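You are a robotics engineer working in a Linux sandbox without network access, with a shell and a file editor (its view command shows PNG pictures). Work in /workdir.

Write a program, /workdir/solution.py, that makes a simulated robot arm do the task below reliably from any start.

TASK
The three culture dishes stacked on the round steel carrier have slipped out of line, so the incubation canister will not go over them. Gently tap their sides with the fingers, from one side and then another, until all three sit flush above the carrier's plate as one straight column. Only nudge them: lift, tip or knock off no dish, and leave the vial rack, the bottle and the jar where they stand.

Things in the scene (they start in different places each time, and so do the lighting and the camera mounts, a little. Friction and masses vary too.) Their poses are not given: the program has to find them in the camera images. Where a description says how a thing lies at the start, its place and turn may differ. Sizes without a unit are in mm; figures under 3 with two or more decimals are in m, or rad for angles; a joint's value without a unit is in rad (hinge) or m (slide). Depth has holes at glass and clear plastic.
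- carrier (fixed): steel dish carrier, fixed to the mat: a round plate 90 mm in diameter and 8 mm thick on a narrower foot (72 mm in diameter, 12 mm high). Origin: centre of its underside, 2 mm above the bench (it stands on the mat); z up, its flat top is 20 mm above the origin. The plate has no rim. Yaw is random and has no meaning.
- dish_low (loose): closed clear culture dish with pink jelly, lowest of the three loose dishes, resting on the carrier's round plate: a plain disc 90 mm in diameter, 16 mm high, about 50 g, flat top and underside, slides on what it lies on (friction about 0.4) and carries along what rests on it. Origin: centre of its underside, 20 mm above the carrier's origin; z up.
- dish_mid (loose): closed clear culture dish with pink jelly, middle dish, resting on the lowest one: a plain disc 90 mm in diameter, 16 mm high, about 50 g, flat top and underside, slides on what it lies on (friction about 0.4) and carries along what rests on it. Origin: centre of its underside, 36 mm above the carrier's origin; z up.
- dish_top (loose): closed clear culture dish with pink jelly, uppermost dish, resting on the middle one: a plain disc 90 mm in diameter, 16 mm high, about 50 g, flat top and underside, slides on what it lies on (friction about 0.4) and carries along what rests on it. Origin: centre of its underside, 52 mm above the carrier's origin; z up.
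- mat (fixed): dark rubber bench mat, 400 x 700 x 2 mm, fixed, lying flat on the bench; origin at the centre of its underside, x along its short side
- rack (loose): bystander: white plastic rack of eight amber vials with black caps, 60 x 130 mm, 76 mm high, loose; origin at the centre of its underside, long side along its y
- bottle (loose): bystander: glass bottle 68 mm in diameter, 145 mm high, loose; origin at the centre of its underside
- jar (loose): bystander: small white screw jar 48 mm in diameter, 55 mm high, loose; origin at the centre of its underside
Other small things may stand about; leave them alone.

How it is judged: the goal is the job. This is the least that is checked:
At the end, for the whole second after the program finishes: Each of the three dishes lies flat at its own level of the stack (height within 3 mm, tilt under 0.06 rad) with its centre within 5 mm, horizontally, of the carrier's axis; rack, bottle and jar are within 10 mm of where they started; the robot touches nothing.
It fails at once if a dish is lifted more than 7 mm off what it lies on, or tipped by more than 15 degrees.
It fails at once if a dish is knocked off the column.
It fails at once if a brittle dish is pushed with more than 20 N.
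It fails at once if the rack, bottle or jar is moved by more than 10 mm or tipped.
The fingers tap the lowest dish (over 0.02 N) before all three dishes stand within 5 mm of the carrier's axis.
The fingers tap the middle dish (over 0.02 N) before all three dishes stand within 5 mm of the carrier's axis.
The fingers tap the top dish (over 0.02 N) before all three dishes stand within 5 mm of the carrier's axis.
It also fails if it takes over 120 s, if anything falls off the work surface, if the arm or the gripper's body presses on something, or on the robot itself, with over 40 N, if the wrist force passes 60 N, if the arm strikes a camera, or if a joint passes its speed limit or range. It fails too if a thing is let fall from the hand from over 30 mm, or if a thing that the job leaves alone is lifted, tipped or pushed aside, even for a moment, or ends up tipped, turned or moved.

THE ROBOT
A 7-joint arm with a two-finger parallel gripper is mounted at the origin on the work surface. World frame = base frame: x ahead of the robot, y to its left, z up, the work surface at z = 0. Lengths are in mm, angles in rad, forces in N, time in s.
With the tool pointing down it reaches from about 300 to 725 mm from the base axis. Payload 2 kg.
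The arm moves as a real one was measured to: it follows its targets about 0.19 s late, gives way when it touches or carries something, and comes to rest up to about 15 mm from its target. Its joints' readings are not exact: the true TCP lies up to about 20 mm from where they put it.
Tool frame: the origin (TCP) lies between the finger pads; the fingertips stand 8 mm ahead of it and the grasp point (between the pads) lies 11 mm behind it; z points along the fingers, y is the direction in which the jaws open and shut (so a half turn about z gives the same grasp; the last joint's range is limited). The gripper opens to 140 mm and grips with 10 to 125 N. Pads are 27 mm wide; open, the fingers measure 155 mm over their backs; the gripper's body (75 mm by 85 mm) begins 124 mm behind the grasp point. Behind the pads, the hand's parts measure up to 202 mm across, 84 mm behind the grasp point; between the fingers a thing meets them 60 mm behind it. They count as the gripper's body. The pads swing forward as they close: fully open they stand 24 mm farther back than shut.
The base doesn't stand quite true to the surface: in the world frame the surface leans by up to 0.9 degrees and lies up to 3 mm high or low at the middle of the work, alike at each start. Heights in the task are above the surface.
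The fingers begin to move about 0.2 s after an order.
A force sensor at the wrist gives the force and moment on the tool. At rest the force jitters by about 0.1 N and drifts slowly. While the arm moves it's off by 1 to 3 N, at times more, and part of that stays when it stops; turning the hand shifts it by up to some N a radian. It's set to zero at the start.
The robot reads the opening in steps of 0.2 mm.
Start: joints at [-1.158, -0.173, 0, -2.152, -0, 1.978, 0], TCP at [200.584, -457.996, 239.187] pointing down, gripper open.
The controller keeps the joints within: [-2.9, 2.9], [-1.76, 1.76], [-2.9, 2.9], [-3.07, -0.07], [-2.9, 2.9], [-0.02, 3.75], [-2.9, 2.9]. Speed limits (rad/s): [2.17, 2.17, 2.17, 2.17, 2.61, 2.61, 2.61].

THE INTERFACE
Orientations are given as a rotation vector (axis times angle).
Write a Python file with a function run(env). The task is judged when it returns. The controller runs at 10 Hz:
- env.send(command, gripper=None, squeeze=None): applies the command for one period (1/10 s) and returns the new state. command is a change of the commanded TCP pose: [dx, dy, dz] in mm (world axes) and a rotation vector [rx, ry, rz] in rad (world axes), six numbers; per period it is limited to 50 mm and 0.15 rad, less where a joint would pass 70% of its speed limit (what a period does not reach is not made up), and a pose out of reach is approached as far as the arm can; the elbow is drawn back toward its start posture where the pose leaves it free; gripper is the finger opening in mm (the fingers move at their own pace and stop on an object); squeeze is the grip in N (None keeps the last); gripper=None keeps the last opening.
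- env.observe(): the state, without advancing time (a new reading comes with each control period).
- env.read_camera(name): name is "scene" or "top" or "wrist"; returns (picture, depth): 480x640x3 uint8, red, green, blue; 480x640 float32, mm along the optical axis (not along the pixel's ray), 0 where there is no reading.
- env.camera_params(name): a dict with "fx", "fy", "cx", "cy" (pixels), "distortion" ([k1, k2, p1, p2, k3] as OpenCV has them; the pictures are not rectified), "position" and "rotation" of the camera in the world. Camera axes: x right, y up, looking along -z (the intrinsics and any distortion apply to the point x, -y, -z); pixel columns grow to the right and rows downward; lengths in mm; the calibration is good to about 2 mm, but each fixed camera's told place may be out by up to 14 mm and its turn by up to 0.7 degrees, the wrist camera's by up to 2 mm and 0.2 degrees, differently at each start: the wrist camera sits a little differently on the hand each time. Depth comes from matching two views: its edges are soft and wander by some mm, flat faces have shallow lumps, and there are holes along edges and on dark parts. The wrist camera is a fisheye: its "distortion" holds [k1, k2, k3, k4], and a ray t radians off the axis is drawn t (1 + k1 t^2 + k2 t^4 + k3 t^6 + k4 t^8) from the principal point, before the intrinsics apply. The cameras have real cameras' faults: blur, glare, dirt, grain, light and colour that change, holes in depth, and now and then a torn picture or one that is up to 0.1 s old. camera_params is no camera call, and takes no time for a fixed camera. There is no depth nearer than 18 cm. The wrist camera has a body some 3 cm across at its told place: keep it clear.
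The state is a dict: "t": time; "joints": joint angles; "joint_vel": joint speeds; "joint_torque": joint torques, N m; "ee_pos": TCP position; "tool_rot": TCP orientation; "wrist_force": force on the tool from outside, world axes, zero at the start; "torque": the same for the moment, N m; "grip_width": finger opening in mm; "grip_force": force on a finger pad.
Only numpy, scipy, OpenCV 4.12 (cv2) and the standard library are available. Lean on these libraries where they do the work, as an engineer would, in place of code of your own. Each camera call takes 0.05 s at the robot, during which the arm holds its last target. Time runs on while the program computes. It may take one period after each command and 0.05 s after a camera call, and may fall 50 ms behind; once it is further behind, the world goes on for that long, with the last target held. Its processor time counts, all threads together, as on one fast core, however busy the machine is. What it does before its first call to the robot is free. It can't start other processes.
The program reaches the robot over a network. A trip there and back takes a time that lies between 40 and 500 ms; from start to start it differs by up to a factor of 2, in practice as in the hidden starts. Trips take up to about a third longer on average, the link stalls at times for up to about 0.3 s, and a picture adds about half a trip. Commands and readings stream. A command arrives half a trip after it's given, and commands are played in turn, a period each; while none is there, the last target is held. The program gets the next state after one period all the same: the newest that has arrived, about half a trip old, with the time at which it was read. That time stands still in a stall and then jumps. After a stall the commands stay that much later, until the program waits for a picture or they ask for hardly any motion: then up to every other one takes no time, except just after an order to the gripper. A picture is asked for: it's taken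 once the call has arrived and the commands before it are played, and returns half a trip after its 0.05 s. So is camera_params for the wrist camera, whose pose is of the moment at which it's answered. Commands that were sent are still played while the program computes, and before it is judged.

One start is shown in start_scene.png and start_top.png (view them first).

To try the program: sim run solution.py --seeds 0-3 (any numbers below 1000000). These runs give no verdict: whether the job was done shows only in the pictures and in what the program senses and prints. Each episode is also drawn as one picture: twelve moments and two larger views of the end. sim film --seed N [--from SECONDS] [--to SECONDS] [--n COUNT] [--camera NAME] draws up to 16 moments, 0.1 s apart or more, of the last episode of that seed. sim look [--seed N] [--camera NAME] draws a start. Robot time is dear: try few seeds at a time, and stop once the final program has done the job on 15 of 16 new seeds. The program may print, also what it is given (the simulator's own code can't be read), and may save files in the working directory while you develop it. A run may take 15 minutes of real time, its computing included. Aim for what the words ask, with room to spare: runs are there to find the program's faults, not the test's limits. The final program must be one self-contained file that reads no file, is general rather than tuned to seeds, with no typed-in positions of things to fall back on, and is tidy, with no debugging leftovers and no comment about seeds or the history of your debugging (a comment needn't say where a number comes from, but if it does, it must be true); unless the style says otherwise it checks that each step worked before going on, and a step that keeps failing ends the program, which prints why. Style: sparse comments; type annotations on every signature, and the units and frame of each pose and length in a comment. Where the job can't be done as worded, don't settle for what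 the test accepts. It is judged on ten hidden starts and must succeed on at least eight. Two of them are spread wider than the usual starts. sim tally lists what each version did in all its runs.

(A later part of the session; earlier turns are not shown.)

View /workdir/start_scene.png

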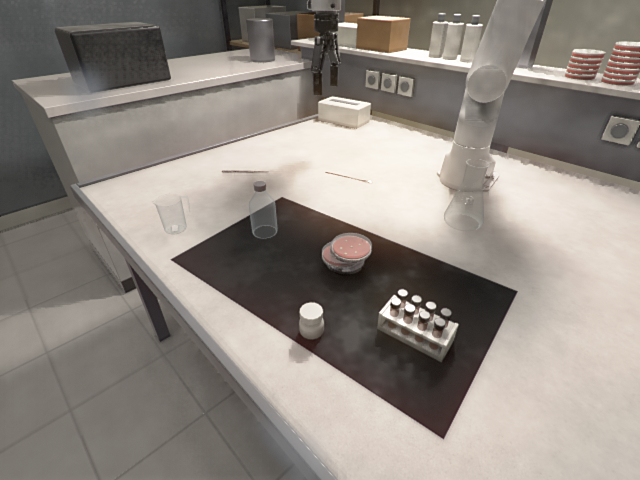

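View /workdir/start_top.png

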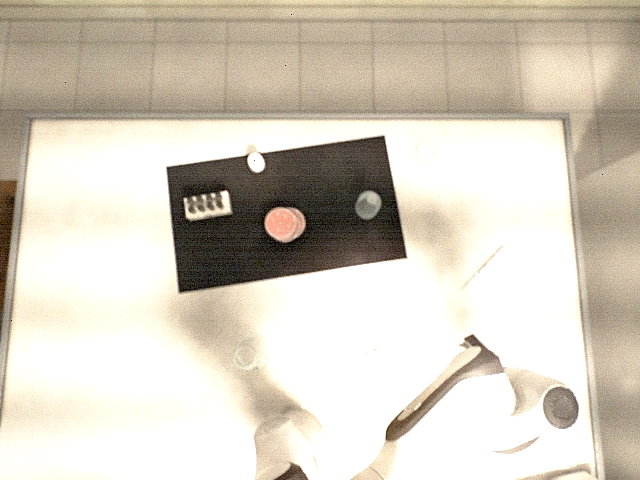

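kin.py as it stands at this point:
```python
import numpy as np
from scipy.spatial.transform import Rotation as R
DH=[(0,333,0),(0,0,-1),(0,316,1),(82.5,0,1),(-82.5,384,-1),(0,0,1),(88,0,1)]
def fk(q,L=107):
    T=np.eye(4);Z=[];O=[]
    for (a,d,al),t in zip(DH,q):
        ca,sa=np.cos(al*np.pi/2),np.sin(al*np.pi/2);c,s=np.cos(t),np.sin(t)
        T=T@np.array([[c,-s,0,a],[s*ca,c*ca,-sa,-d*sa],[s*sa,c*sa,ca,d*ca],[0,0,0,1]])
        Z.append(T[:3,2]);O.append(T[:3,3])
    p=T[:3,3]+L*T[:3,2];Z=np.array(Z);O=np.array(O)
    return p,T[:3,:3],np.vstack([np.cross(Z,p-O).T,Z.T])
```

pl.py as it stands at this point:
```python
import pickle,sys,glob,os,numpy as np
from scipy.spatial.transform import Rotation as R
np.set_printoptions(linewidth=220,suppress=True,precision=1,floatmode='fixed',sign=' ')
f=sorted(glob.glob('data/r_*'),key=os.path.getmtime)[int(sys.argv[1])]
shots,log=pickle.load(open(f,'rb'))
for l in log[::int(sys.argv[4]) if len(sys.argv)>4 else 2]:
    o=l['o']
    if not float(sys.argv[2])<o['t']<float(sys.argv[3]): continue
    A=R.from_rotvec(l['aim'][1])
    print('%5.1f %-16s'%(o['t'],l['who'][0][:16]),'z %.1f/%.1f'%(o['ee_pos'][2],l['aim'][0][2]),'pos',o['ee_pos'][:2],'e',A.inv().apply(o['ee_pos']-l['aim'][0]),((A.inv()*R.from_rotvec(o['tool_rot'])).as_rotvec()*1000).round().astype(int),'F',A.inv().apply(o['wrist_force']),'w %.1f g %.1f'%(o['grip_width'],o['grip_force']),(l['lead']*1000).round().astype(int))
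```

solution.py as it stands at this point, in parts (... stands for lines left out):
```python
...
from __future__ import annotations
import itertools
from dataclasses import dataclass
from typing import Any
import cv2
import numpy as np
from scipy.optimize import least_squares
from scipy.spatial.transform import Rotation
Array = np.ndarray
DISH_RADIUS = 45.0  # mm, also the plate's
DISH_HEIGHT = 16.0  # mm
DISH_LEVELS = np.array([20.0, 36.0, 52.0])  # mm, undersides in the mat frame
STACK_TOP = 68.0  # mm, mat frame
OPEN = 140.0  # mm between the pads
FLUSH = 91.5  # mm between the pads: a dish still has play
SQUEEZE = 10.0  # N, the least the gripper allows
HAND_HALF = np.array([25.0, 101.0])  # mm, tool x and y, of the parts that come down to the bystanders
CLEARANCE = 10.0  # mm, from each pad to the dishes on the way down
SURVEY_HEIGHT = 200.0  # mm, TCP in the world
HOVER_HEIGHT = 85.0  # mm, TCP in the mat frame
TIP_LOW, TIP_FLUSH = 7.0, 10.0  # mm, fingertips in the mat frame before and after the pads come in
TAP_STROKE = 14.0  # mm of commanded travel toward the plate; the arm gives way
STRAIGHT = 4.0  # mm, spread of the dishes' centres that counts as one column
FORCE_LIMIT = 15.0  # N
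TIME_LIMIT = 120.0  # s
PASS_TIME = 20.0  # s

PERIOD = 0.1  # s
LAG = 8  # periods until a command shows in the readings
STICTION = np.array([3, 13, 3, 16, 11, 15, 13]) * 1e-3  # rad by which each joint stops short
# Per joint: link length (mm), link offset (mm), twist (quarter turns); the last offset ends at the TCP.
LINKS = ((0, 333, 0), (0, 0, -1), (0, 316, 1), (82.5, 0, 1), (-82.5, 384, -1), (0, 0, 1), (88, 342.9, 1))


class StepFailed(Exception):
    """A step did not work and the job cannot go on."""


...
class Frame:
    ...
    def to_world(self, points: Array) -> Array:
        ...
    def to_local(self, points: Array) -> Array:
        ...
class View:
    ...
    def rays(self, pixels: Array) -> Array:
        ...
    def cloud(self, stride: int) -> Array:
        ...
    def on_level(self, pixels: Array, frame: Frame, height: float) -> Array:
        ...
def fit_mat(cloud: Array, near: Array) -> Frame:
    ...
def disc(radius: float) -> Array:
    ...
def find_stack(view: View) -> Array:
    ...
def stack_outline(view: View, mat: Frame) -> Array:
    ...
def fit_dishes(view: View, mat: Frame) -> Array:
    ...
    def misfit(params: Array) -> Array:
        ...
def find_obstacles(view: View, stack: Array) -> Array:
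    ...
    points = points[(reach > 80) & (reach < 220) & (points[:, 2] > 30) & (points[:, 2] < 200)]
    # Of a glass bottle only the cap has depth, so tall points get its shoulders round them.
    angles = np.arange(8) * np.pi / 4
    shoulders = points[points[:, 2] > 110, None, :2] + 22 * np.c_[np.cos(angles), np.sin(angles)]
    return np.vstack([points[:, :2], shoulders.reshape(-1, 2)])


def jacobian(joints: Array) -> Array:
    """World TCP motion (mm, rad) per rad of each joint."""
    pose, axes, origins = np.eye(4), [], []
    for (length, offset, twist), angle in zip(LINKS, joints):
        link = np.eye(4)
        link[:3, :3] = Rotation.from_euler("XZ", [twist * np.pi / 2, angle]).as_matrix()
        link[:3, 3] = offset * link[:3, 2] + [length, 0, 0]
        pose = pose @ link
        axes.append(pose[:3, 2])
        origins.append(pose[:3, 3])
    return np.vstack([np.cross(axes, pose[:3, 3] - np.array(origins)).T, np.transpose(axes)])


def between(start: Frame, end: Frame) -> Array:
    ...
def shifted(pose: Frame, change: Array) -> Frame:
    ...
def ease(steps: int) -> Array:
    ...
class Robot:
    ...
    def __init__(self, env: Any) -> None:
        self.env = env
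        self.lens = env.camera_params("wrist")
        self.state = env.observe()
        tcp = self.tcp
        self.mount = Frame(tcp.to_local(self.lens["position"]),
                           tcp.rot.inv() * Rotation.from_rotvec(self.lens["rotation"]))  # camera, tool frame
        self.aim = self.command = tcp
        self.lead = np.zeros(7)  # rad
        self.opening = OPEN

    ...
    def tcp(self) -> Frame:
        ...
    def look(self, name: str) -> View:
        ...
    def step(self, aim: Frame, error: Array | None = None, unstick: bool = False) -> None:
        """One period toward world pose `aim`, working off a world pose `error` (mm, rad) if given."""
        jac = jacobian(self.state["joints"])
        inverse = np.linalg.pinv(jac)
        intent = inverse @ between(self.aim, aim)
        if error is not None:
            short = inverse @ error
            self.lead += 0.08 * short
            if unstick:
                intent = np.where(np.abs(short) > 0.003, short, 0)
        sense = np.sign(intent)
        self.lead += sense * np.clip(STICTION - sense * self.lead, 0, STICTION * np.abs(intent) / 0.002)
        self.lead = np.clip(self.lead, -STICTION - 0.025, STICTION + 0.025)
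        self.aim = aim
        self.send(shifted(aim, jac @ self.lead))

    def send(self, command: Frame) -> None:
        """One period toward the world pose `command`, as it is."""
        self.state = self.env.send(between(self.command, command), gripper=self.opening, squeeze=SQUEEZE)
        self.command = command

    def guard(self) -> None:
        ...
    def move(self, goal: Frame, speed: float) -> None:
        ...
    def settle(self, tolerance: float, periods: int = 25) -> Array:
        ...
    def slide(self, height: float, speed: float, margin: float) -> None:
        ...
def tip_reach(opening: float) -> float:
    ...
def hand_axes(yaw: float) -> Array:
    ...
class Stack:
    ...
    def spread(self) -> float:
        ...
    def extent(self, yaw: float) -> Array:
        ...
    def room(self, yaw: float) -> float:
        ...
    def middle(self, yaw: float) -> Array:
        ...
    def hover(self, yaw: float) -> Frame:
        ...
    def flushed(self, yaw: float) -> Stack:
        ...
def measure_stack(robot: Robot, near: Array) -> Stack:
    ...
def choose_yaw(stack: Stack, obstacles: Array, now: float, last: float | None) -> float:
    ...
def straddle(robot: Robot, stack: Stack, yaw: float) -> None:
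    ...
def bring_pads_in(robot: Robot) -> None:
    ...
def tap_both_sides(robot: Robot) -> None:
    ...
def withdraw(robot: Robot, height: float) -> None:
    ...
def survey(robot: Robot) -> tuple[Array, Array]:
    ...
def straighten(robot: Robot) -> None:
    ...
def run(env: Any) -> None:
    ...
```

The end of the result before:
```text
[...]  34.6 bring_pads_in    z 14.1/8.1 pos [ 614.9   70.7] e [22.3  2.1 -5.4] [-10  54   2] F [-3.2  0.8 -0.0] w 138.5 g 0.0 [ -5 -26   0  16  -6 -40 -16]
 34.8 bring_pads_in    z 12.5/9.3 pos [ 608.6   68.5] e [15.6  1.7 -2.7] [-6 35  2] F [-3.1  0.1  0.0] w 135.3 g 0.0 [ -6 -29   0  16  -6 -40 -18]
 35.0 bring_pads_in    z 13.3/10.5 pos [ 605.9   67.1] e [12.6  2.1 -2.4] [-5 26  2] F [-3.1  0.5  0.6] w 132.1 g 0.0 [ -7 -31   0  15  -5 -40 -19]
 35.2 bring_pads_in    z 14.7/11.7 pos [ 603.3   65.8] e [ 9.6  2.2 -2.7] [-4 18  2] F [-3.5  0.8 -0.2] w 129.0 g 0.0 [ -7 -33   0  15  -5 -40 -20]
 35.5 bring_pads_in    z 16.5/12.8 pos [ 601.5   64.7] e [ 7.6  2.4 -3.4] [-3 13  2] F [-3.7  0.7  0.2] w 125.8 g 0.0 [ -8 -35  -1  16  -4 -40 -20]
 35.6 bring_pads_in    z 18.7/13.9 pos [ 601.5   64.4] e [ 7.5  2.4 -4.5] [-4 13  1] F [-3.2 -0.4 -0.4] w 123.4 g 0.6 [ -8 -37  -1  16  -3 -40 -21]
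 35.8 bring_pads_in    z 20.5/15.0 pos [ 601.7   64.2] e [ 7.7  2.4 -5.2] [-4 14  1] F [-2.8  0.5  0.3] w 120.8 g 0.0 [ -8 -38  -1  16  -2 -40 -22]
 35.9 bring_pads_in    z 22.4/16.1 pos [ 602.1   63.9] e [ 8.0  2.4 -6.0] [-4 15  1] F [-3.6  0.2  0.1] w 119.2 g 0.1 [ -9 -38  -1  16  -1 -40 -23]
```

```bash
cd /workdir; cat > v8.py <<'E'
import pickle,glob
from kin import *
np.set_printoptions(linewidth=220,suppress=True,precision=2,floatmode='fixed',sign=' ')
L=342.9
Kq=np.array([40,30,50,25,35,25,10.]);
for f in sorted(glob.glob('data/a_*')):
    shots,log=pickle.load(open(f,'rb'))
    t=np.array([o['t'] for c,r,o in log]); q=np.array([o['joints'] for c,r,o in log])
    gaps=np.nonzero(np.diff(t)>.8)[0]+1
    for g in gaps:
        c,r,_=log[g-1]; o=log[g][2]
        p,M,J=fk(q[g],L); e=np.r_[c-p,(R.from_rotvec(r)*R.from_matrix(M).inv()).as_rotvec()]
        eq=np.linalg.pinv(J)@e
        _,_,Jf=fk(q[g],107); Jf[:3]/=1000
        out=[(Kq*eq+Jf.T@(np.array([k]*3+[15]*3)*(Jf@eq))) for k in (400,750)]
        print(out[0],out[1][[1,3,5]],((q[g]-q[g-9])*1000).round().astype(int),e[:3])
E
python3 v8.py; python3 pl.py -1 57 76
```

```text
[-0.12  0.01  0.47  1.42 -0.49  0.60  0.28] [-0.14  2.21  0.88] [ 296  189 -104  130  -76   33   98] [ 7.45  0.26  2.61]
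[ 0.06 -0.67  0.51  0.24 -0.59  0.60  0.30] [-0.88  0.41  0.62] [ 121  151  -93 -159  -49  296   44] [ 3.30 -1.17  1.23]
[ 0.11 -0.34  0.50  0.16 -0.65  0.62  0.31] [-0.39  0.23  0.63] [ 62  71 -59 -44 -25 115  19] [ 3.55 -0.69  0.26]
[ 0.16 -1.00  0.33 -0.36  0.15 -0.44  0.29] [-1.38 -0.45 -0.52] [  74 -179  -28 -161    0   -2   38] [-5.02 -0.18  2.77]
[ 0.07  0.24  0.07  1.22 -0.58 -0.08 -0.39] [ 0.05  1.95  0.13] [   2   43   -8   42   -1    0 -358] [ 4.34 -1.49  1.23]
[-0.00 -1.30  0.10 -0.05 -0.70 -0.58 -0.38] [-1.98  0.13 -0.60] [-101  -20  -11    0   -6  -19 -106] [-4.91 -3.61  4.38]
[ 0.25  0.08  0.21  1.34  0.67  0.62  0.33] [-0.05  2.09  0.85] [  5   1  -7   0   1   0 365] [ 6.23  6.19  0.89]
[ 0.24  0.05  0.25  1.36  0.51 -0.46  0.33] [-0.32  2.22 -0.21] [ 97  32   8  54   0  -2 106] [ 0.36  4.09  2.44]
[ 0.24 -1.27  0.20 -0.20 -0.53 -0.45 -0.44] [-1.90 -0.14 -0.52] [-10 -29 -23   0   0 -25 -28] [-4.76 -3.23  3.69]
[ 0.19  0.05  0.22  1.43 -0.86 -0.59  0.04] [-0.39  2.23 -0.34] [268 195 -95 198 -60  -1   0] [ 0.88 -2.87  3.25]
[ 0.36 -1.67  0.18  0.64 -0.59  0.61  0.32] [-2.56  1.18  0.69] [ 106  128 -103 -130  -22  228    0] [ 2.21 -1.81  4.36]
[ 0.43 -0.78  0.12  0.30 -0.59  0.61  0.31] [-1.12  0.52  0.65] [ 54  49 -55 -40   0  92   0] [ 2.89 -1.41  1.66]
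[ 0.24 -1.41  0.25 -0.35  0.35  0.61  0.14] [-1.90 -0.44  0.52] [  28 -164  -30 -189    0   23    0] [-0.47  2.25  2.73]
[ 0.29  0.13  0.32  1.27 -0.40 -0.57 -0.39] [-0.21  2.02 -0.35] [   1   42    0   54    0  -11 -370] [ 1.56 -0.66  1.76]
[ 0.50 -0.52  0.65  1.21  0.08 -0.56 -0.41] [-1.21  2.01 -0.35] [-37   0 -54  25   0 -26 -92] [ 0.22  2.22  3.53]
[ 0.12  0.06  0.22 -0.05  0.80  0.00  0.35] [ 0.11 -0.09 -0.01] [  5   0  -5   0   1   0 377] [ 0.01  4.19 -0.30]
[-0.13 -1.79 -0.17  1.35  0.30 -0.46  0.36] [-3.19  2.42 -0.24] [ 36   0  56   7   0   0  93] [-1.60  0.79  7.08]
[-0.09 -1.60  0.03  1.03  0.16 -0.47 -0.36] [-2.82  1.89 -0.32] [-16 -10   1   2   0 -11 -17] [-2.52  0.48  6.16]
[ 0.33 -0.08  0.22  1.45 -0.47 -0.59  0.17] [-0.63  2.25 -0.34] [ 269  190 -135  212  -68  -28   23] [ 0.97 -0.62  3.49]
[ 0.42 -1.96  0.22  0.75 -0.38  0.62  0.24] [-3.06  1.40  0.71] [ 109  118 -113 -131   -7  221    0] [ 2.12 -0.52  5.17]
[ 0.40 -0.88  0.25  0.34 -0.10  0.61  0.19] [-1.30  0.61  0.66] [ 54  44 -57 -40   0  87   0] [ 2.70  1.16  1.99]
[ 0.23 -1.55  0.33 -0.32  0.83  0.62  0.31] [-2.16 -0.34  0.54] [  37 -161  -24 -198    4   35    5] [-1.53  4.33  3.15]
[ 0.15  0.14  0.27  1.29 -0.15 -0.59 -0.38] [-0.21  2.02 -0.36] [ -10   41    7   57    0  -18 -368] [ 1.62  0.25  1.71]
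[ 0.12 -1.99  0.57  1.16  0.59 -0.56 -0.40] [-3.53  2.17 -0.38] [-35  -5 -52   7   0 -16 -89] [-3.48  3.22  7.37]
[-0.01  0.01  0.05  1.14  0.57 -0.06  0.33] [-0.25  1.77  0.13] [   1    0    0    0    3    0  455] [ 3.36  3.08  1.28]
[ 0.31  0.03  0.03  1.42 -0.21 -0.46  0.34] [-0.40  2.22 -0.22] [ 25  10  57  39   0 -20  86] [ 2.45  0.44  2.11]
[ 0.01 -1.80 -0.04  0.81 -0.56 -0.46 -0.38] [-3.12  1.59 -0.35] [-12  -7   9   0   0  -7  -6] [-3.27 -3.05  6.22]
 57.6 move             z 99.5/96.8 pos [ 599.9   42.5] e [ 1.0 -2.5 -2.6] [ 7 -1  5] F [-0.1  0.1  0.1] w 139.9 g 0.0 [  2 -13  -2  18 -13 -26  22]
 58.0 move             z 100.0/101.8 pos [ 600.1   42.5] e [ 0.0  1.2  1.8] [ 0 -5  5] F [-0.1  0.2  0.4] w 139.9 g 0.0 [  3 -13  -2  18 -13 -26  22]
 58.1 settle           z 100.0/101.8 pos [ 600.1   42.5] e [ 0.0  1.2  1.8] [ 0 -5  5] F [-0.2  0.2  0.1] w 139.9 g 0.0 [  3 -13  -2  18 -13 -26  22]
 58.4 settle           z 100.0/101.8 pos [ 600.1   42.5] e [ 0.0  1.2  1.8] [ 0 -5  5] F [-0.2  0.2  0.1] w 139.9 g 0.0 [  3 -13  -2  18 -13 -26  22]
 58.5 settle           z 101.4/101.8 pos [ 601.3   42.7] e [ 0.3 -0.1  0.5] [ 3 -4  5] F [-0.6  0.5 -0.1] w 139.9 g 0.0 [  3 -13  -2  18 -13 -26  22]
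 58.8 settle           z 105.4/101.8 pos [ 604.2   43.3] e [ 0.9 -3.1 -3.4] [10 -1  5] F [-0.1 -0.0  0.0] w 139.9 g 0.0 [  3 -13  -2  18 -13 -26  22]
 58.9 settle           z 105.8/101.8 pos [ 604.4   43.4] e [ 1.0 -3.3 -3.9] [11 -1  5] F [-0.5 -0.2  0.4] w 139.9 g 0.0 [  3  13  -2  18 -14 -26  23]
 59.0 settle           z 105.8/101.8 pos [ 604.4   43.3] e [ 1.0 -3.3 -3.9] [11 -1  5] F [-0.5 -0.1  0.4] w 139.9 g 0.0 [  4  14  -2  18 -15 -27  23]
 59.4 settle           z 105.8/101.8 pos [ 604.4   43.3] e [ 1.0 -3.3 -3.9] [11 -1  5] F [-0.6 -0.2  0.4] w 139.9 g 0.0 [  4  14  -2  17 -16 -27  23]
 59.6 settle           z 104.3/101.8 pos [ 601.9   43.1] e [ 0.3 -0.9 -2.4] [ 3 -3  4] F [-0.4  0.4 -0.3] w 139.9 g 0.0 [  4  15  -2  17 -17 -28  23]
 59.7 settle           z 98.5/101.8 pos [ 598.9   42.8] e [-0.7  2.3  3.3] [-9 -6  4] F [-0.2 -0.7  0.4] w 139.9 g 0.0 [  4  15  -2  16 -17  15  23]
 59.9 settle           z 95.3/101.8 pos [ 597.6   42.6] e [-1.1  3.6  6.4] [-14  -6   3] F [ 0.1 -0.4  0.4] w 139.9 g 0.0 [  4 -14  -2  16 -18  16  23]
 60.1 settle           z 95.0/101.8 pos [ 597.6   42.5] e [-1.1  3.7  6.6] [-14  -6   3] F [ 0.1 -0.2  0.2] w 139.9 g 0.0 [  5 -16  -2  16 -18  17  23]
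 60.3 settle           z 95.0/101.8 pos [ 597.5   42.4] e [-1.0  3.8  6.7] [-15  -5   2] F [-0.1 -0.3  0.2] w 139.9 g 0.0 [  5 -18  -2  15 -19  18  23]
 60.5 slide            z 98.2/101.3 pos [ 604.6   42.7] e [ 1.4 -3.1  3.3] [ 4  2  1] F [ 0.5 -0.3  0.6] w 139.9 g 0.0 [  5 -14  -2  11 -19  20  23]
 60.8 slide            z 110.2/97.2 pos [ 612.6   43.5] e [  4.1 -11.4 -12.5] [ 28   9   1] F [ 0.2 -0.0 -0.4] w 139.9 g 0.0 [  5  13  -2 -16 -19  18  23]
 61.0 slide            z 112.4/89.3 pos [ 613.4   43.6] e [  4.6 -12.5 -22.5] [ 31  10   1] F [ 0.2 -0.2  0.0] w 139.9 g 0.0 [  5  13  -2 -16 -19  15  22]
 61.2 slide            z 112.4/78.3 pos [ 613.5   43.6] e [  5.0 -13.0 -33.5] [ 32  11   0] F [ 0.2 -0.2  0.1] w 139.9 g 0.0 [  5  13  -2 -17 -18  15  22]
 61.4 slide            z 108.3/65.3 pos [ 609.6   43.3] e [  4.2  -9.5 -42.6] [ 23   8   0] F [-0.2 -0.3 -2.0] w 139.9 g 0.0 [  4  13  -2 -17 -18  15  22]
 61.6 slide            z 85.6/51.3 pos [ 592.7   41.9] e [ -0.9   7.0 -34.6] [-17  -4  -1] F [ 0.0  0.6  1.1] w 139.9 g 0.0 [  4  13  -2 -16 -18  15  22]
 61.8 slide            z 70.9/37.6 pos [ 588.8   41.5] e [ -2.0  10.8 -33.8] [-29  -7  -1] F [-0.5 -0.3  0.5] w 139.9 g 0.0 [  4  15  -2 -16 -17  19  22]
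 62.0 slide            z 62.4/25.4 pos [ 589.2   41.7] e [ -1.9  10.3 -37.5] [-28  -7   0] F [-0.1 -0.5 -0.3] w 139.9 g 0.0 [  4  16  -2 -16 -17  24  21]
 62.1 slide            z 54.2/15.9 pos [ 589.1   41.7] e [ -1.9  10.3 -38.8] [-28  -7   0] F [-0.2  0.6 -0.6] w 139.9 g 0.0 [  3  18  -1 -16 -17  29  21]
 62.3 slide            z 41.6/9.8 pos [ 588.8   41.7] e [ -2.3  10.8 -32.2] [-28  -7   0] F [-0.5 -0.5  0.1] w 139.9 g 0.0 [  3  20  -1 -16 -17  34  21]
 62.5 slide            z 29.2/7.7 pos [ 588.9   41.7] e [ -2.5  11.0 -22.0] [-27  -6   0] F [-0.5 -1.2 -0.2] w 139.9 g 0.0 [  3  22  -1 -16 -16  39  21]
 62.8 settle           z 9.4/7.7 pos [ 590.4   42.0] e [-2.9 10.3 -2.1] [-22  -4   0] F [ 0.7 -0.0  0.4] w 139.9 g 0.0 [  3  22  -1 -16 -16  39  21]
 63.0 settle           z -1.2/7.7 pos [ 591.7   42.2] e [-3.0  9.4  8.5] [-19  -4   0] F [-0.5  0.3  0.3] w 139.9 g 0.0 [  3  22  -1 -16 -16  39  21]
 63.1 settle           z -5.2/7.7 pos [ 592.4   42.3] e [-2.9  8.9 12.6] [-17  -3  -1] F [-1.2  3.3 -7.6] w 140.1 g 5.0 [  3  22  -1 -16 -16  39  21]
 63.4 settle           z -5.4/7.7 pos [ 593.1   42.4] e [-2.8  8.2 12.8] [-15  -2  -1] F [-0.6  2.7 -5.7] w 139.9 g 2.7 [  3  22  -1 -16 -16  39  21]
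 63.5 settle           z -5.4/7.7 pos [ 593.1   42.4] e [-2.8  8.2 12.8] [-15  -2  -1] F [-0.6  2.8 -5.5] w 139.9 g 2.7 [  3 -14  -1  17 -16 -16  20]
 63.7 settle           z -5.4/7.7 pos [ 593.1   42.4] e [-2.8  8.2 12.8] [-15  -2  -1] F [-0.7  2.7 -5.6] w 139.9 g 2.7 [  2 -17  -1  19 -16 -18  20]
 63.9 settle           z -5.4/7.7 pos [ 593.1   42.4] e [-2.8  8.2 12.8] [-15  -2  -1] F [-0.6  2.7 -5.7] w 139.9 g 2.7 [  2 -20  -1  21 -15 -20  19]
 64.2 settle           z -2.5/7.7 pos [ 596.5   42.7] e [-1.7  4.8 10.0] [-8 -1  0] F [-0.9  0.4  0.5] w 139.9 g 0.0 [  2 -22  -1  23 -15 -23  19]
 64.3 bring_pads_in    z 7.0/8.4 pos [ 605.9   43.5] e [ 1.2 -6.0  1.6] [ 11   5   0] F [-0.2  0.4 -0.9] w 139.9 g 0.0 [  1 -23  -1 -16 -14 -15  14]
 64.5 bring_pads_in    z 15.0/10.0 pos [ 611.5   44.0] e [ 2.9 -6.5 -4.7] [ 24   9   0] F [ 0.1  0.1 -0.1] w 139.9 g 0.0 [  3  13   0  18 -14 -20  14]
 64.8 bring_pads_in    z 16.2/11.5 pos [ 612.5   44.1] e [ 3.2 -3.9 -4.4] [ 26   9   0] F [-0.4 -0.1 -0.0] w 139.9 g 0.0 [  3  15   2  23 -13 -27  14]
 65.0 bring_pads_in    z 15.1/12.9 pos [ 610.2   43.9] e [ 2.5 -0.0 -2.1] [ 21   8   0] F [-0.5 -1.0 -1.2] w 139.9 g 0.0 [  4  17   2  29 -13 -34  14]
 65.2 bring_pads_in    z 8.6/14.1 pos [ 600.8   42.8] e [-0.1  6.5  5.3] [ 5  3  0] F [ 0.2  0.0 -0.1] w 137.7 g 0.0 [  2 -13   2 -16 -13 -14   5]
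 65.3 bring_pads_in    z 7.3/15.2 pos [ 599.6   43.8] e [-1.5  3.8  7.7] [-2  1 -1] F [ 0.1  0.1 -0.4] w 135.3 g 0.0 [  0 -13   1 -16 -12   6  -7]
 65.6 bring_pads_in    z 6.4/16.4 pos [ 601.5   46.1] e [-3.1  0.2  9.9] [-8 -2 -4] F [-0.1 -0.2 -0.1] w 131.3 g 0.0 [ -1 -13   1 -16 -12   0 -10]
 65.7 bring_pads_in    z 7.5/17.6 pos [ 603.3   46.8] e [-3.0 -1.7 10.0] [-11  -3  -5] F [ 0.1  0.2  0.3] w 129.0 g 0.0 [ -1 -14   1 -17 -11 -15 -11]
 66.0 bring_pads_in    z 7.9/18.7 pos [ 603.3   46.9] e [-3.2 -1.0 10.7] [-11  -3  -5] F [-0.1  0.0  0.4] w 125.6 g 0.0 [ -1 -12   1   2 -11 -15  -9]
 66.1 bring_pads_in    z 7.2/19.8 pos [ 600.3   46.4] e [-3.9  2.0 12.5] [-15  -4  -5] F [ 0.0 -0.3  0.8] w 123.2 g 0.0 [ -2 -14   0   1 -11 -15 -10]
 66.3 bring_pads_in    z 9.0/20.9 pos [ 599.3   45.4] e [-3.3  3.0 11.7] [-13  -4  -3] F [ 0.1  0.1  0.0] w 120.8 g 0.0 [ -3 -15   0  -8 -11 -15 -11]
 66.5 bring_pads_in    z 9.4/21.9 pos [ 597.4   44.6] e [-3.3  3.9 12.2] [-15  -4  -2] F [-0.2 -0.5  0.1] w 117.6 g 0.0 [ -3 -16   0 -17 -10 -13 -13]
 66.8 bring_pads_in    z 12.5/22.8 pos [ 598.1   44.5] e [-2.8  1.3 10.2] [-10  -3  -2] F [-0.2  0.1  0.3] w 112.8 g 0.0 [ -4 -17  -1 -20 -10  -3 -14]
 66.9 bring_pads_in    z 17.1/23.4 pos [ 600.6   44.7] e [-2.0 -1.1  6.3] [-3 -1 -1] F [-0.9 -0.3 -0.2] w 110.1 g 0.0 [ -4 -18  -1 -21 -10 -10 -14]
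 67.2 bring_pads_in    z 17.9/23.9 pos [ 600.5   43.9] e [-1.3 -0.9  6.0] [-2 -1  0] F [-0.1 -0.8 -0.0] w 106.3 g 0.0 [ -4 -18  -1 -20 -10 -15 -14]
 67.3 bring_pads_in    z 15.5/24.3 pos [ 597.2   42.9] e [-1.6  2.7  8.7] [-8 -3  1] F [-0.1  0.1 -0.0] w 103.3 g 0.1 [ -5 -18  -1 -20 -10 -15 -15]
 67.6 bring_pads_in    z 16.5/24.8 pos [ 598.3   43.1] e [-1.4  1.2  8.2] [-5 -2  1] F [-0.4 -3.9  3.1] w 100.1 g 1.8 [ -5 -19  -2 -21 -10 -15 -15]
 67.7 bring_pads_in    z 16.8/25.2 pos [ 598.9   43.4] e [-1.4  0.6  8.4] [-3 -1  1] F [-0.3 -4.7  3.4] w 98.5 g 2.7 [ -5 -19  -2 -21 -10 -15 -15]
 68.0 bring_pads_in    z 17.1/25.3 pos [ 599.7   43.7] e [-1.4 -0.3  8.1] [-1 -1  0] F [-0.3 -6.4  2.8] w 96.5 g 3.4 [ -5 -19  -2 -22 -10 -15 -16]
 68.1 bring_pads_in    z 17.3/25.3 pos [ 600.1   43.8] e [-1.4 -0.7  8.0] [ 0 -1  0] F [-0.5 -6.9  3.2] w 95.7 g 3.6 [ -5 -19  -2 -22 -10 -15 -16]
 68.2 bring_pads_in    z 17.6/25.3 pos [ 600.8   44.0] e [-1.3 -1.4  7.7] [ 2  0  0] F [-0.9 -7.3  3.9] w 94.1 g 3.5 [ -5 -19  -2 -21 -10 -15 -16]
 68.5 bring_pads_in    z 18.1/25.3 pos [ 601.8   44.4] e [-1.3 -2.4  7.3] [ 5  0  0] F [-0.7 -8.6  4.7] w 91.9 g 4.1 [ -5 -17  -2 -18 -10 -16 -16]
 68.7 tap_both_sides   z 18.1/25.3 pos [ 601.9   44.5] e [-1.4 -2.5  7.2] [ 6  1 -1] F [-0.6 -7.9  4.1] w 91.7 g 4.5 [ -5 -17  -2 -18 -10 -16 -16]
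 68.9 tap_both_sides   z 18.1/25.3 pos [ 601.9   44.5] e [-1.4 -2.5  7.2] [ 6  1 -1] F [-0.7 -7.8  4.1] w 91.7 g 4.5 [ -5 -17  -2 -18 -10 -16 -16]
 69.2 tap_both_sides   z 18.1/25.3 pos [ 601.9   44.5] e [-1.4 -2.5  7.2] [ 6  1 -1] F [-0.8 -7.9  4.2] w 91.7 g 4.5 [ -5 -17  -2 -18 -10 -16 -16]
 69.3 tap_both_sides   z 18.1/25.3 pos [ 601.9   44.5] e [-1.4 -2.5  7.2] [ 6  1 -1] F [-0.8 -7.8  4.2] w 91.7 g 4.5 [ -5 -17  -2 -18 -10 -16 -16]
 69.4 tap_both_sides   z 18.1/25.3 pos [ 601.9   44.5] e [-1.4 -2.5  7.2] [ 6  1 -1] F [-0.8 -7.7  4.1] w 91.7 g 4.5 [ -5 -17  -2 -18 -10 -16 -16]
 69.8 tap_both_sides   z 17.9/25.3 pos [ 601.8   44.4] e [-1.4 -2.4  7.4] [ 9  1  0] F [-1.1 -9.5  4.9] w 91.7 g 4.6 [ -5 -17  -2 -18 -10 -16 -16]
 70.0 tap_both_sides   z 17.7/25.3 pos [ 601.8   44.5] e [-1.4 -2.4  7.6] [ 16   3   0] F [ -1.4 -10.6   5.3] w 91.7 g 4.9 [ -5 -17  -2 -18 -10 -16 -16]
 70.2 tap_both_sides   z 17.6/25.3 pos [ 601.8   44.5] e [-1.5 -2.4  7.7] [ 17   3   0] F [ -1.5 -10.4   5.4] w 91.7 g 4.9 [ -5 -17  -2 -18 -10 -16 -16]
 70.3 tap_both_sides   z 17.7/25.3 pos [ 601.8   44.5] e [-1.5 -2.5  7.7] [ 17   3   0] F [ -1.2 -10.1   5.3] w 91.7 g 4.8 [ -5 -17  -2 -18 -10 -16 -16]
 70.5 tap_both_sides   z 17.8/25.3 pos [ 602.0   44.6] e [-1.5 -2.7  7.5] [17  3 -1] F [-1.2 -8.9  6.4] w 91.7 g 4.2 [ -5 -17  -2 -18 -10 -16 -16]
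 70.7 tap_both_sides   z 17.9/25.3 pos [ 602.3   44.7] e [-1.5 -3.0  7.4] [17  3 -1] F [-0.9 -6.1  6.2] w 91.7 g 3.2 [ -5 -17  -2 -18 -10 -16 -16]
 70.9 tap_both_sides   z 18.9/25.3 pos [ 602.6   44.7] e [-1.2 -3.3  6.4] [ 8  1 -1] F [ 0.7 -2.9  3.5] w 91.5 g 1.5 [ -5 -17  -2 -18 -10 -16 -16]
 71.1 tap_both_sides   z 20.8/25.3 pos [ 602.5   44.5] e [-1.1 -3.2  4.6] [ 2 -1  0] F [ 0.3 -2.1  2.6] w 91.5 g 1.3 [ -5 -17  -2 -18 -10 -16 -16]
 71.4 tap_both_sides   z 20.9/25.3 pos [ 602.5   44.5] e [-1.1 -3.2  4.4] [ 1 -1  0] F [ 0.3 -2.1  2.7] w 91.5 g 1.3 [ -5 -17  -2 -18 -10 -16 -16]
 71.5 tap_both_sides   z 20.9/25.3 pos [ 602.5   44.5] e [-1.0 -3.2  4.4] [ 1 -1  0] F [-0.3 -2.3  2.7] w 91.5 g 1.2 [ -5 -17  -2 -18 -10 -16 -16]
 71.7 tap_both_sides   z 20.8/25.3 pos [ 602.4   44.3] e [-1.0 -3.0  4.5] [ 1 -1  0] F [-0.7 -3.3  1.8] w 91.5 g 1.6 [ -5 -17  -2 -18 -10 -16 -16]
 72.0 withdraw         z 20.7/25.3 pos [ 602.2   44.3] e [-1.0 -2.9  4.6] [ 1 -1  0] F [-0.9 -4.2  1.2] w 91.5 g 1.9 [ -5 -17  -2 -18 -10 -16 -16]
 72.2 withdraw         z 20.7/25.3 pos [ 602.2   44.3] e [-1.0 -2.9  4.6] [ 1 -1  0] F [-0.9 -4.1  1.1] w 91.5 g 1.9 [ -5 -17  -2 -18 -10 -16 -16]
 72.4 move             z 20.7/33.4 pos [ 602.2   44.3] e [-1.2 -2.6 12.8] [ 1 -1  0] F [-0.8 -4.2  1.2] w 91.5 g 1.9 [ -5 -17  -2  -4  -9 -16 -16]
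 72.6 move             z 20.7/54.1 pos [ 602.3   44.3] e [-1.9 -1.9 33.4] [ 1 -1  0] F [-0.9 -4.2  1.2] w 91.5 g 1.9 [ -5 -17  -2  16  -6 -16 -16]
 72.8 move             z 18.0/77.6 pos [ 596.8   41.3] e [-2.0  5.2 59.5] [-8 -3  2] F [ 0.1  0.0  0.4] w 134.7 g 0.0 [ -5 -17  -1  16  -2 -16 -16]
 73.0 move             z 17.9/93.0 pos [ 595.4   39.7] e [-1.5  7.7 74.8] [-10  -4   3] F [-0.1  0.5  1.1] w 139.9 g 0.0 [ -5 -17  -1  16   0 -16 -16]
 73.2 move             z 29.6/95.1 pos [ 600.7   40.1] e [  0.4   2.2  65.5] [  5   1  13] F [-0.5  0.6  1.4] w 139.9 g 0.0 [ -5 -17   1  16  -4 -16 -16]
 73.3 move             z 49.2/95.4 pos [ 607.6   40.4] e [ 3.6 -4.6 46.6] [ 17   6  88] F [-0.4 -0.0  0.1] w 139.9 g 0.0 [ -5 -17   3  16 -11 -16 -16]
 73.5 move             z 77.6/96.1 pos [ 610.9   40.4] e [ 7.2 -7.4 19.0] [  23   10  230] F [ 0.3 -0.2  0.2] w 139.9 g 0.0 [ -5 -17   3  16 -11 -16 -16]
 73.8 move             z 100.4/96.9 pos [ 610.1   40.1] e [ 9.0 -5.3 -3.0] [  23   13  424] F [-0.1 -0.7 -0.9] w 139.9 g 0.0 [ -5 -17   3  16 -11 -16 -16]
 74.0 move             z 102.8/97.9 pos [ 609.2   40.3] e [ 9.0 -2.7 -4.4] [  21   16  628] F [-0.5 -0.2 -0.2] w 139.9 g 0.0 [ -5 -17   3  16  -6 -16 -16]
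 74.2 move             z 102.6/99.0 pos [ 608.7   42.1] e [ 8.1 -1.9 -3.3] [  18   17  786] F [-0.4 -0.4 -0.4] w 139.9 g 0.0 [ -5 -17   3  16  -3 -16 -16]
 74.4 move             z 102.6/100.0 pos [ 608.5   43.3] e [ 7.8 -1.1 -2.2] [  15   20  899] F [-0.6  0.3  0.5] w 139.9 g 0.0 [ -5 -17   3  16  -2 -16 -16]
 74.6 move             z 102.7/100.8 pos [ 608.3   43.1] e [ 7.5  0.6 -1.5] [  11   22  934] F [-0.7 -0.7 -1.2] w 139.9 g 0.0 [ -5 -17   3  16   0 -16 -16]
 74.8 move             z 103.7/101.5 pos [ 608.2   43.6] e [ 7.2  1.1 -1.9] [  10   23  844] F [-1.2 -0.9  0.4] w 139.9 g 0.0 [ -5 -17   3  16   0 -16 -16]
 75.0 move             z 104.8/101.8 pos [ 608.1   44.3] e [ 7.1  1.1 -2.7] [  10   24  706] F [-2.7 -0.8  0.8] w 139.9 g 0.0 [ -5 -17   3  16   1 -16 -16]
 75.2 settle           z 105.8/101.8 pos [ 607.9   44.8] e [ 7.2  0.6 -3.7] [   9   25  470] F [-2.3  0.0  0.6] w 139.9 g 0.0 [ -5 -17   3  16   1 -16 -16]
 75.4 settle           z 106.7/101.8 pos [ 608.0   45.1] e [ 7.4  0.4 -4.6] [   7   26  273] F [-2.3 -0.0 -0.2] w 139.9 g 0.0 [ -5 -17   3  16   1 -16 -16]
 75.6 settle           z 107.4/101.8 pos [ 608.1   45.2] e [ 7.6  0.3 -5.3] [   6   27  130] F [-2.9  0.4  0.2] w 139.9 g 0.0 [ -5 -17   3  16   1 -16 -16]
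 75.7 settle           z 107.7/101.8 pos [ 608.2   45.2] e [ 7.6  0.3 -5.5] [  5  27  71] F [-3.3  0.8  0.1] w 139.9 g 0.0 [ -5 -17   3  16   1 -16 -16]
 75.9 settle           z 107.7/101.8 pos [ 608.2   45.2] e [ 7.6  0.3 -5.6] [  5  27  24] F [-2.8  0.2 -0.1] w 139.9 g 0.0 [ -5  13   3  16 -11 -18 -18]
```

```bash
cd /workdir; cat > arm.py <<'E'
from kin import *
L=342.9
q0=np.array([-1.158,-0.173,0,-2.152,0,1.978,0])
class Arm:
    def __init__(s,kx=400,f=(.4,.85,.4,.85,.7,.6,.36),b=(.15,-.75,.2,.5,0,.02,-.03),kn=.12):
        s.q=q0.copy();s.qc=q0.copy();s.v=np.zeros(7);s.kx=kx;s.f=np.array(f);s.b=np.array(b);s.kn=kn
        s.p,M,_=fk(s.q,L);s.R=R.from_matrix(M);s.F=np.zeros(3)
    def period(s,p,Rc):
        old=s.qc.copy()
        for it in range(3):
            pp,M,J=fk(s.qc,L); e=np.r_[p-pp,(Rc*R.from_matrix(M).inv()).as_rotvec()]
            P=np.linalg.pinv(J); d=np.zeros(7); d[2]=-s.qc[2]
            s.qc=s.qc+P@e+(it==0)*s.kn*(np.eye(7)-P@J)@d
        _,_,J=fk(s.q,107);J[:3]/=1000
        K=np.diag([40,30,50,25,35,25,10.])+J.T@np.diag([s.kx]*3+[15]*3)@J
        D=np.diag([4,6,5,5,3,2,1.])+J.T@np.diag([37]*3+[2]*3)@J
        M=np.diag([.5,.6,.4,.3,.1,.1,.1])+3*J[:3].T@J[:3]
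        n=5;dt=.1/n
        A=M/dt+D+K*dt
        for k in range(n):
            qc=old+(s.qc-old)*(k+1)/n
            r=M@s.v/dt+K@(qc-s.q)-s.b
            v=s.v.copy()
            for it in range(8):
                for j in range(7):
                    x=r[j]-A[j]@v+A[j,j]*v[j]; v[j]=np.sign(x)*max(abs(x)-s.f[j],0)/A[j,j]
            s.v=v;s.q=s.q+v*dt
    def pose(s):
        p,M,_=fk(s.q,L);return p,R.from_matrix(M)
E
cat > v9.py <<'E'
import pickle,glob
from arm import *
np.set_printoptions(linewidth=220,suppress=True,precision=1,floatmode='fixed',sign=' ')
data=[]
for f in sorted(glob.glob('data/a_*')):
    shots,log=pickle.load(open(f,'rb'))
    t=np.array([o['t'] for c,r,o in log]);gaps=np.nonzero(np.diff(t)>.8)[0]+1
    data.append((log,gaps))
def ev(show=False,**k):
    res=[]
    for log,gaps in data:
        a=Arm(**k)
        for i,(c,r,o) in enumerate(log[:gaps[-1]+1]):
            if i in gaps:
                for _ in range(12): a.period(log[i-1][0],R.from_rotvec(log[i-1][1]))
                p,Rr=a.pose(); C=R.from_rotvec(log[i-1][1])
                m=np.r_[o['ee_pos']-log[i-1][0],300*(R.from_rotvec(o['tool_rot'])*C.inv()).as_rotvec()]
                s=np.r_[p-log[i-1][0],300*(Rr*C.inv()).as_rotvec()]
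                if show: print(m,s,o['joints'][2].round(2),a.q[2].round(2))
                res.append(m-s)
            a.period(c,R.from_rotvec(r))
    return np.array(res)
if __name__=='__main__':
    print(ev(True).std(0))
    from multiprocessing import Pool
    def F(x): return ev(kx=x[0]*400,f=x[1:8],b=x[8:15]).ravel()
    x=np.r_[1,.4,.85,.4,.85,.7,.6,.36,.15,-.75,.2,.5,0,.02,-.03]
    with Pool(4) as P:
        for it in range(4):
            rs=P.map(F,[x]+[x+.06*e for e in np.eye(15)])
            J=(np.array(rs[1:])-rs[0]).T/.06
            print(rs[0].reshape(-1,6).std(0),x.round(2).tolist())
            x=x-np.linalg.solve(J.T@J+30*np.eye(15),J.T@rs[0])
E
time OMP_NUM_THREADS=1 python3 v9.py
```

```text
[-7.4 -0.3 -2.6  2.7  3.3  2.3] [-7.3 -0.1 -1.9  2.9  3.6  2.4] 0.28 0.14
[-3.3  1.2 -1.2  3.1  5.2  2.0] [-3.3  0.8 -0.3  2.5  4.9  2.1] 0.18 0.04
[-3.6  0.7 -0.2  2.9  4.8  1.8] [-3.2  0.6  0.1  2.3  4.7  1.9] 0.12 0.02
[ 5.0  0.2 -2.7  0.7 -0.4  3.1] [ 4.3  2.1 -3.8  2.5  0.8  2.1] 0.09 0.02
[-4.3  1.5 -1.2  2.5 -0.7 -5.2] [-3.0 -2.9 -1.7 -2.1 -2.1 -3.3] -0.1 -0.04
[ 4.9  3.6 -4.3  2.3 -1.1 -5.4] [ 5.8 -1.3 -4.9 -2.6 -2.0 -3.3] -0.11 -0.04
[-6.2 -6.2 -0.9 -3.4  2.1  4.4] [-7.0 -2.4 -0.9  0.7  2.9  2.7] 0.11 0.03
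[-0.4 -4.1 -2.4 -0.7 -3.9  4.2] [-1.0 -0.2 -2.3  3.3 -3.1  2.4] 0.11 0.03
[ 4.8  3.2 -3.7  2.0 -0.3 -5.8] [ 5.5  3.2 -4.0  1.7 -1.0 -4.7] 0.03 -0.02
[-0.9  2.9 -3.2  4.1 -3.9 -0.9] [-0.5  2.5 -3.1  3.5 -3.8 -1.5] 0.25 0.08
[-2.2  1.8 -4.3  4.2  4.7  2.4] [-2.6  1.7 -1.1  2.9  4.1 -1.3] 0.15 0.02
[-2.9  1.4 -1.6  3.7  4.0  2.1] [-2.6  1.4 -0.1  2.5  3.9 -1.5] 0.1 0.01
[ 0.5 -2.3 -2.7 -1.0  5.1  1.9] [-0.0  1.0 -2.5  2.0  5.0 -1.8] 0.07 0.01
[-1.6  0.7 -1.7  1.1 -3.8 -5.2] [-1.6  2.0 -2.0  2.3 -3.8 -5.4] 0.05 0.02
[-0.2 -2.2 -3.5 -1.5 -3.2 -4.8] [ 0.0  1.0 -3.8  0.6 -3.5 -3.9] 0.0 -0.02
[-0.0 -4.2  0.3 -3.3  0.1  5.0] [ 0.0 -0.8  0.2  0.4 -0.2  3.4] -0.07 -0.03
[ 1.6 -0.8 -7.0 -0.7 -1.9  4.5] [ 1.5  0.7 -6.5  2.4 -2.2  1.9] -0.01 0.01
[ 2.5 -0.5 -6.1 -1.6 -1.9 -3.6] [ 2.1  1.2 -6.0  1.2 -2.8 -3.9] -0.04 -0.02
[-1.0  0.6 -3.5  2.8 -3.2  1.1] [-0.1 -1.5 -3.5 -0.5 -3.6 -1.2] 0.26 0.08
[-2.1  0.5 -5.1  2.3  5.2  1.9] [-2.2 -2.3 -1.2 -2.3  3.8 -1.0] 0.15 0.02
[-2.7 -1.2 -2.0  0.4  4.2  1.7] [-2.2 -2.5 -0.2 -2.5  3.6 -0.9] 0.09 0.01
[ 1.5 -4.3 -3.1 -3.9  4.4  4.6] [ 0.7 -3.4 -2.5 -3.2  4.4  3.7] 0.07 0.01
[-1.6 -0.2 -1.7  0.5 -3.8 -4.6] [-1.5 -1.1 -2.0 -0.4 -3.8 -4.2] 0.08 0.03
[ 3.5 -3.2 -7.3 -3.5 -2.8 -3.5] [ 2.6 -2.8 -6.1 -3.4 -3.1 -2.6] 0.03 -0.01
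[-3.4 -3.1 -1.2 -2.0 -0.8  4.6] [-4.8 -1.1 -1.4  0.9 -0.0  3.2] -0.1 -0.04
[-2.4 -0.4 -2.1  2.5 -2.5  3.3] [-2.2  2.4 -2.0  4.5 -2.7  2.0] -0.04 0.0
[ 3.3  3.1 -6.2  2.3 -1.5 -5.0] [ 3.5  3.0 -5.1  3.0 -2.4 -4.3] -0.04 -0.02
[ 0.6  2.3  1.1  2.6  0.6  1.7]
[ 0.6  2.3  1.1  2.6  0.6  1.7] [1.0, 0.4, 0.85, 0.4, 0.85, 0.7, 0.6, 0.36, 0.15, -0.75, 0.2, 0.5, 0.0, 0.02, -0.03]
[ 0.7  2.0  1.2  2.0  0.6  1.2] [0.84, 1.03, 0.74, 1.07, 0.73, 0.87, 0.58, 0.41, 0.11, -0.78, 0.25, 0.52, 0.16, 0.02, 0.03]
[ 0.7  1.9  1.1  1.9  0.5  1.4] [0.98, 1.13, 0.8, 1.22, 0.79, 0.85, 0.57, 0.42, 0.1, -0.85, 0.33, 0.56, 0.15, 0.03, 0.04]
[ 0.6  1.8  1.0  1.9  0.5  1.4] [1.01, 1.19, 0.82, 1.21, 0.81, 0.84, 0.57, 0.42, 0.08, -0.88, 0.36, 0.58, 0.14, 0.03, 0.04]

real	0m26.695s
user	1m29.976s
sys	0m0.157s
```

```bash
cd /workdir; python3 - <<'E'
s=open('solution.py').read()
s=s.replace('''STICTION = np.array([3, 13, 3, 16, 11, 15, 13]) * 1e-3  # rad by which each joint stops short
''','''# A model of the arm's give, matched to where it comes to rest.
JOINT_STIFFNESS = np.diag([40.0, 30, 50, 25, 35, 25, 10])  # N m / rad
FLANGE_STIFFNESS = np.diag([4e-4] * 3 + [15.0] * 3)  # N m / mm^2, then N m / rad
FRICTION = np.array([0.7, 0.7, 0.7, 0.7, 0.6, 0.5, 0.33])  # N m, a little under the real friction
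SAG = np.array([0.1, -0.85, 0.3, 0.55, 0.1, 0.0, 0.0])  # N m
FLANGE_TO_TCP = 235.9  # mm
''')
s=s.replace("; the last offset ends at the TCP.","; the last offset ends at the flange.").replace("(88, 342.9, 1)","(88, 107, 1)")
s=s.replace('''def jacobian(joints: Array) -> Array:
    """World TCP motion (mm, rad) per rad of each joint."""''','''def jacobian(joints: Array, ahead: float) -> Array:
    """World motion (mm, rad) per rad of each joint, of the point `ahead` mm in front of the flange."""''')
s=s.replace("pose[:3, 3] - np.array(origins)","pose[:3, 3] + ahead * pose[:3, 2] - np.array(origins)")
a=s.index("        jac = jacobian(self.state"); b=s.index("    def send(self")
s=s[:a]+'''        jac, flange = (jacobian(self.state["joints"], ahead) for ahead in (FLANGE_TO_TCP, 0.0))
        stiffness = JOINT_STIFFNESS + flange.T @ FLANGE_STIFFNESS @ flange
        inverse = np.linalg.pinv(jac)
        intent = inverse @ between(self.aim, aim)
        if error is not None:
            short = inverse @ error
            self.lead += 0.07 * stiffness @ short
            if unstick:
                intent = np.where(np.abs(short) > 0.002, 0.3 * short, 0)
        sense = np.sign(intent)
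        self.lead += sense * np.clip(FRICTION - sense * self.lead, 0, FRICTION * np.abs(intent) / 0.002)
        self.lead = np.clip(self.lead, -2.2 * FRICTION, 2.2 * FRICTION)
        self.aim = aim
        self.send(shifted(aim, jac @ np.linalg.solve(stiffness, self.lead + SAG)))

'''+s[b:]
s=s.replace("self.lead = np.zeros(7)  # rad","self.lead = np.zeros(7)  # N m")
open('solution.py','w').write(s)
E
cat > t1.py <<'E'
import sys,arm,solution as S
from arm import *
np.set_printoptions(linewidth=220,suppress=True,precision=1,floatmode='fixed',sign=' ')
class Env:
    def __init__(s,rng):
        s.a=Arm(kx=400*rng.uniform(.9,1.1),f=np.array([1.1,.82,1.1,.81,.8,.58,.4])*rng.uniform(.8,1.2,7),b=np.array([.08,-.88,.33,.56,.14,.03,.04])+rng.normal(0,.1,7),kn=.05)
        s.p,s.R=s.a.pose();s.n=rng.integers(2,6);s.Q=[(s.p,s.R)]*s.n;s.t=0;s.tr=[]
    def camera_params(s,n): return dict(position=np.zeros(3),rotation=np.zeros(3))
    def observe(s):
        p,r=s.a.pose(); return dict(t=s.t,joints=s.a.q.copy(),ee_pos=p,tool_rot=r.as_rotvec(),wrist_force=np.zeros(3),grip_width=91.5,joint_vel=s.a.v)
    def send(s,c,gripper=None,squeeze=None):
        s.p=s.p+c[:3];s.R=R.from_rotvec(c[3:])*s.R;s.Q.append((s.p,s.R));s.a.period(*s.Q.pop(0));s.t+=.1
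        s.tr.append(S.between(s.rb.aim,S.Frame(*s.a.pose()))); return s.observe()
def trial(seed):
    rng=np.random.default_rng(seed);e=Env(rng);r=S.Robot(e);e.rb=r;out={}
    c=np.array([rng.uniform(400,650),rng.uniform(-150,150),0]);sc=np.array([1,1,1,1000,1000,1000])
    def err(): return S.between(r.aim,r.tcp)*sc
    r.move(S.Frame(c+[30,0,200],R.from_euler('ZX',[0,np.pi])),220);t=e.t;r.settle(6.);out['survey']=np.r_[err(),e.t-t]
    for k in range(2):
        yaw=rng.uniform(-1.8,1.8);rot=R.from_euler('ZX',[yaw,np.pi])
        r.move(S.Frame(c+[0,0,95],rot),90);t=e.t;r.settle(3.,18);out['hover%d'%k]=np.r_[err(),e.t-t]
        p=r.tcp.origin
        for _ in range(10): e.send(np.zeros(6))
        out['creep%d'%k]=np.r_[e.observe()['ee_pos']-p,0,0,0,0];r.state=e.observe()
        c[:2]+=rng.normal(0,3,2)
        r.move(S.Frame(c+[0,0,95],rot),60);t=e.t;r.settle(2.);out['fine%d'%k]=np.r_[err(),e.t-t]
        n=len(e.tr);t=e.t;r.slide(1,45,100);r.settle(3.,16);out['desc%d'%k]=np.r_[abs(np.array(e.tr[n:])).max(0)*sc*[1,1,0,1,1,1],e.t-t];out['down%d'%k]=np.r_[err(),0]
        n=len(e.tr);S.bring_pads_in(r);out['close%d'%k]=np.r_[abs(np.array(e.tr[n:])).max(0)*sc,0];out['closed%d'%k]=np.r_[err(),0]
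        n=len(e.tr);S.withdraw(r,95);out['up%d'%k]=np.r_[abs(np.array(e.tr[n:])).max(0)*sc*[1,1,0,1,1,1],0]
    return out
if __name__=='__main__':
    from multiprocessing import Pool
    o=Pool(4).map(trial,range(24))
    for k in o[0]:
        a=abs(np.array([x[k] for x in o]));print('%-8s'%k,a.mean(0),a.max(0))
E
time OMP_NUM_THREADS=1 python3 t1.py
```

```text
survey   [ 1.6  2.7  0.9  6.7  4.5  7.6  1.0] [  4.6   5.7   2.2  17.0  13.6  23.7   1.6]
hover0   [ 0.9  1.0  0.5  4.4  2.7  4.2  1.1] [  2.0   2.8   1.6  12.8   7.1  11.9   1.8]
creep0   [ 0.2  0.8  0.3  0.0  0.0  0.0  0.0] [ 1.1  2.8  1.4  0.0  0.0  0.0  0.0]
fine0    [ 0.8  1.1  0.3  3.2  2.4  4.7  1.3] [  1.9   2.7   1.1  10.3   8.2  12.9   2.5]
desc0    [ 1.0  1.5  0.0  4.7  3.5  6.0  2.9] [  1.8   3.2   0.0  10.1   8.2  15.4   2.9]
down0    [ 0.6  0.7  0.5  2.0  1.7  2.3  0.0] [  1.1   2.5   1.0   9.9   3.3  14.3   0.0]
close0   [ 1.2  1.4  4.5  4.3  2.7  4.4  0.0] [  1.8   3.2   5.9  12.7   4.1  14.2   0.0]
closed0  [ 0.9  0.8  0.4  1.4  0.8  2.2  0.0] [ 1.7  2.3  1.6  3.3  2.9  9.2  0.0]
up0      [ 1.4  1.3  0.0  3.4  4.7  3.5  0.0] [ 2.5  3.3  0.0  8.3  8.1  9.2  0.0]
hover1   [ 0.7  0.9  0.6  2.5  1.1  4.2  0.8] [  2.0   2.4   1.9   7.1   2.8  13.2   0.8]
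creep1   [ 0.0  0.4  0.1  0.0  0.0  0.0  0.0] [ 0.2  4.6  2.0  0.0  0.0  0.0  0.0]
fine1    [ 0.5  0.9  0.4  3.1  1.8  4.9  1.1] [  1.2   1.9   1.1   8.8   4.7  13.2   2.2]
desc1    [ 1.0  1.2  0.0  4.3  3.3  5.4  2.9] [  2.0   2.9   0.0  11.8   7.0  13.2   2.9]
down1    [ 0.6  0.5  0.4  2.2  1.6  1.8  0.0] [ 1.2  1.8  1.1  6.6  3.0  6.9  0.0]
close1   [ 1.2  0.9  4.4  2.8  2.6  3.1  0.0] [  1.8   2.3   5.9   9.4   4.4  11.8   0.0]
closed1  [ 0.9  0.6  0.5  1.2  0.8  1.5  0.0] [ 1.7  1.5  1.5  3.4  2.8  9.3  0.0]
up1      [ 1.4  1.0  0.0  2.6  4.4  1.9  0.0] [ 2.7  2.0  0.0  7.6  7.4  8.7  0.0]

real	0m4.528s
user	0m15.334s
sys	0m0.178s
```

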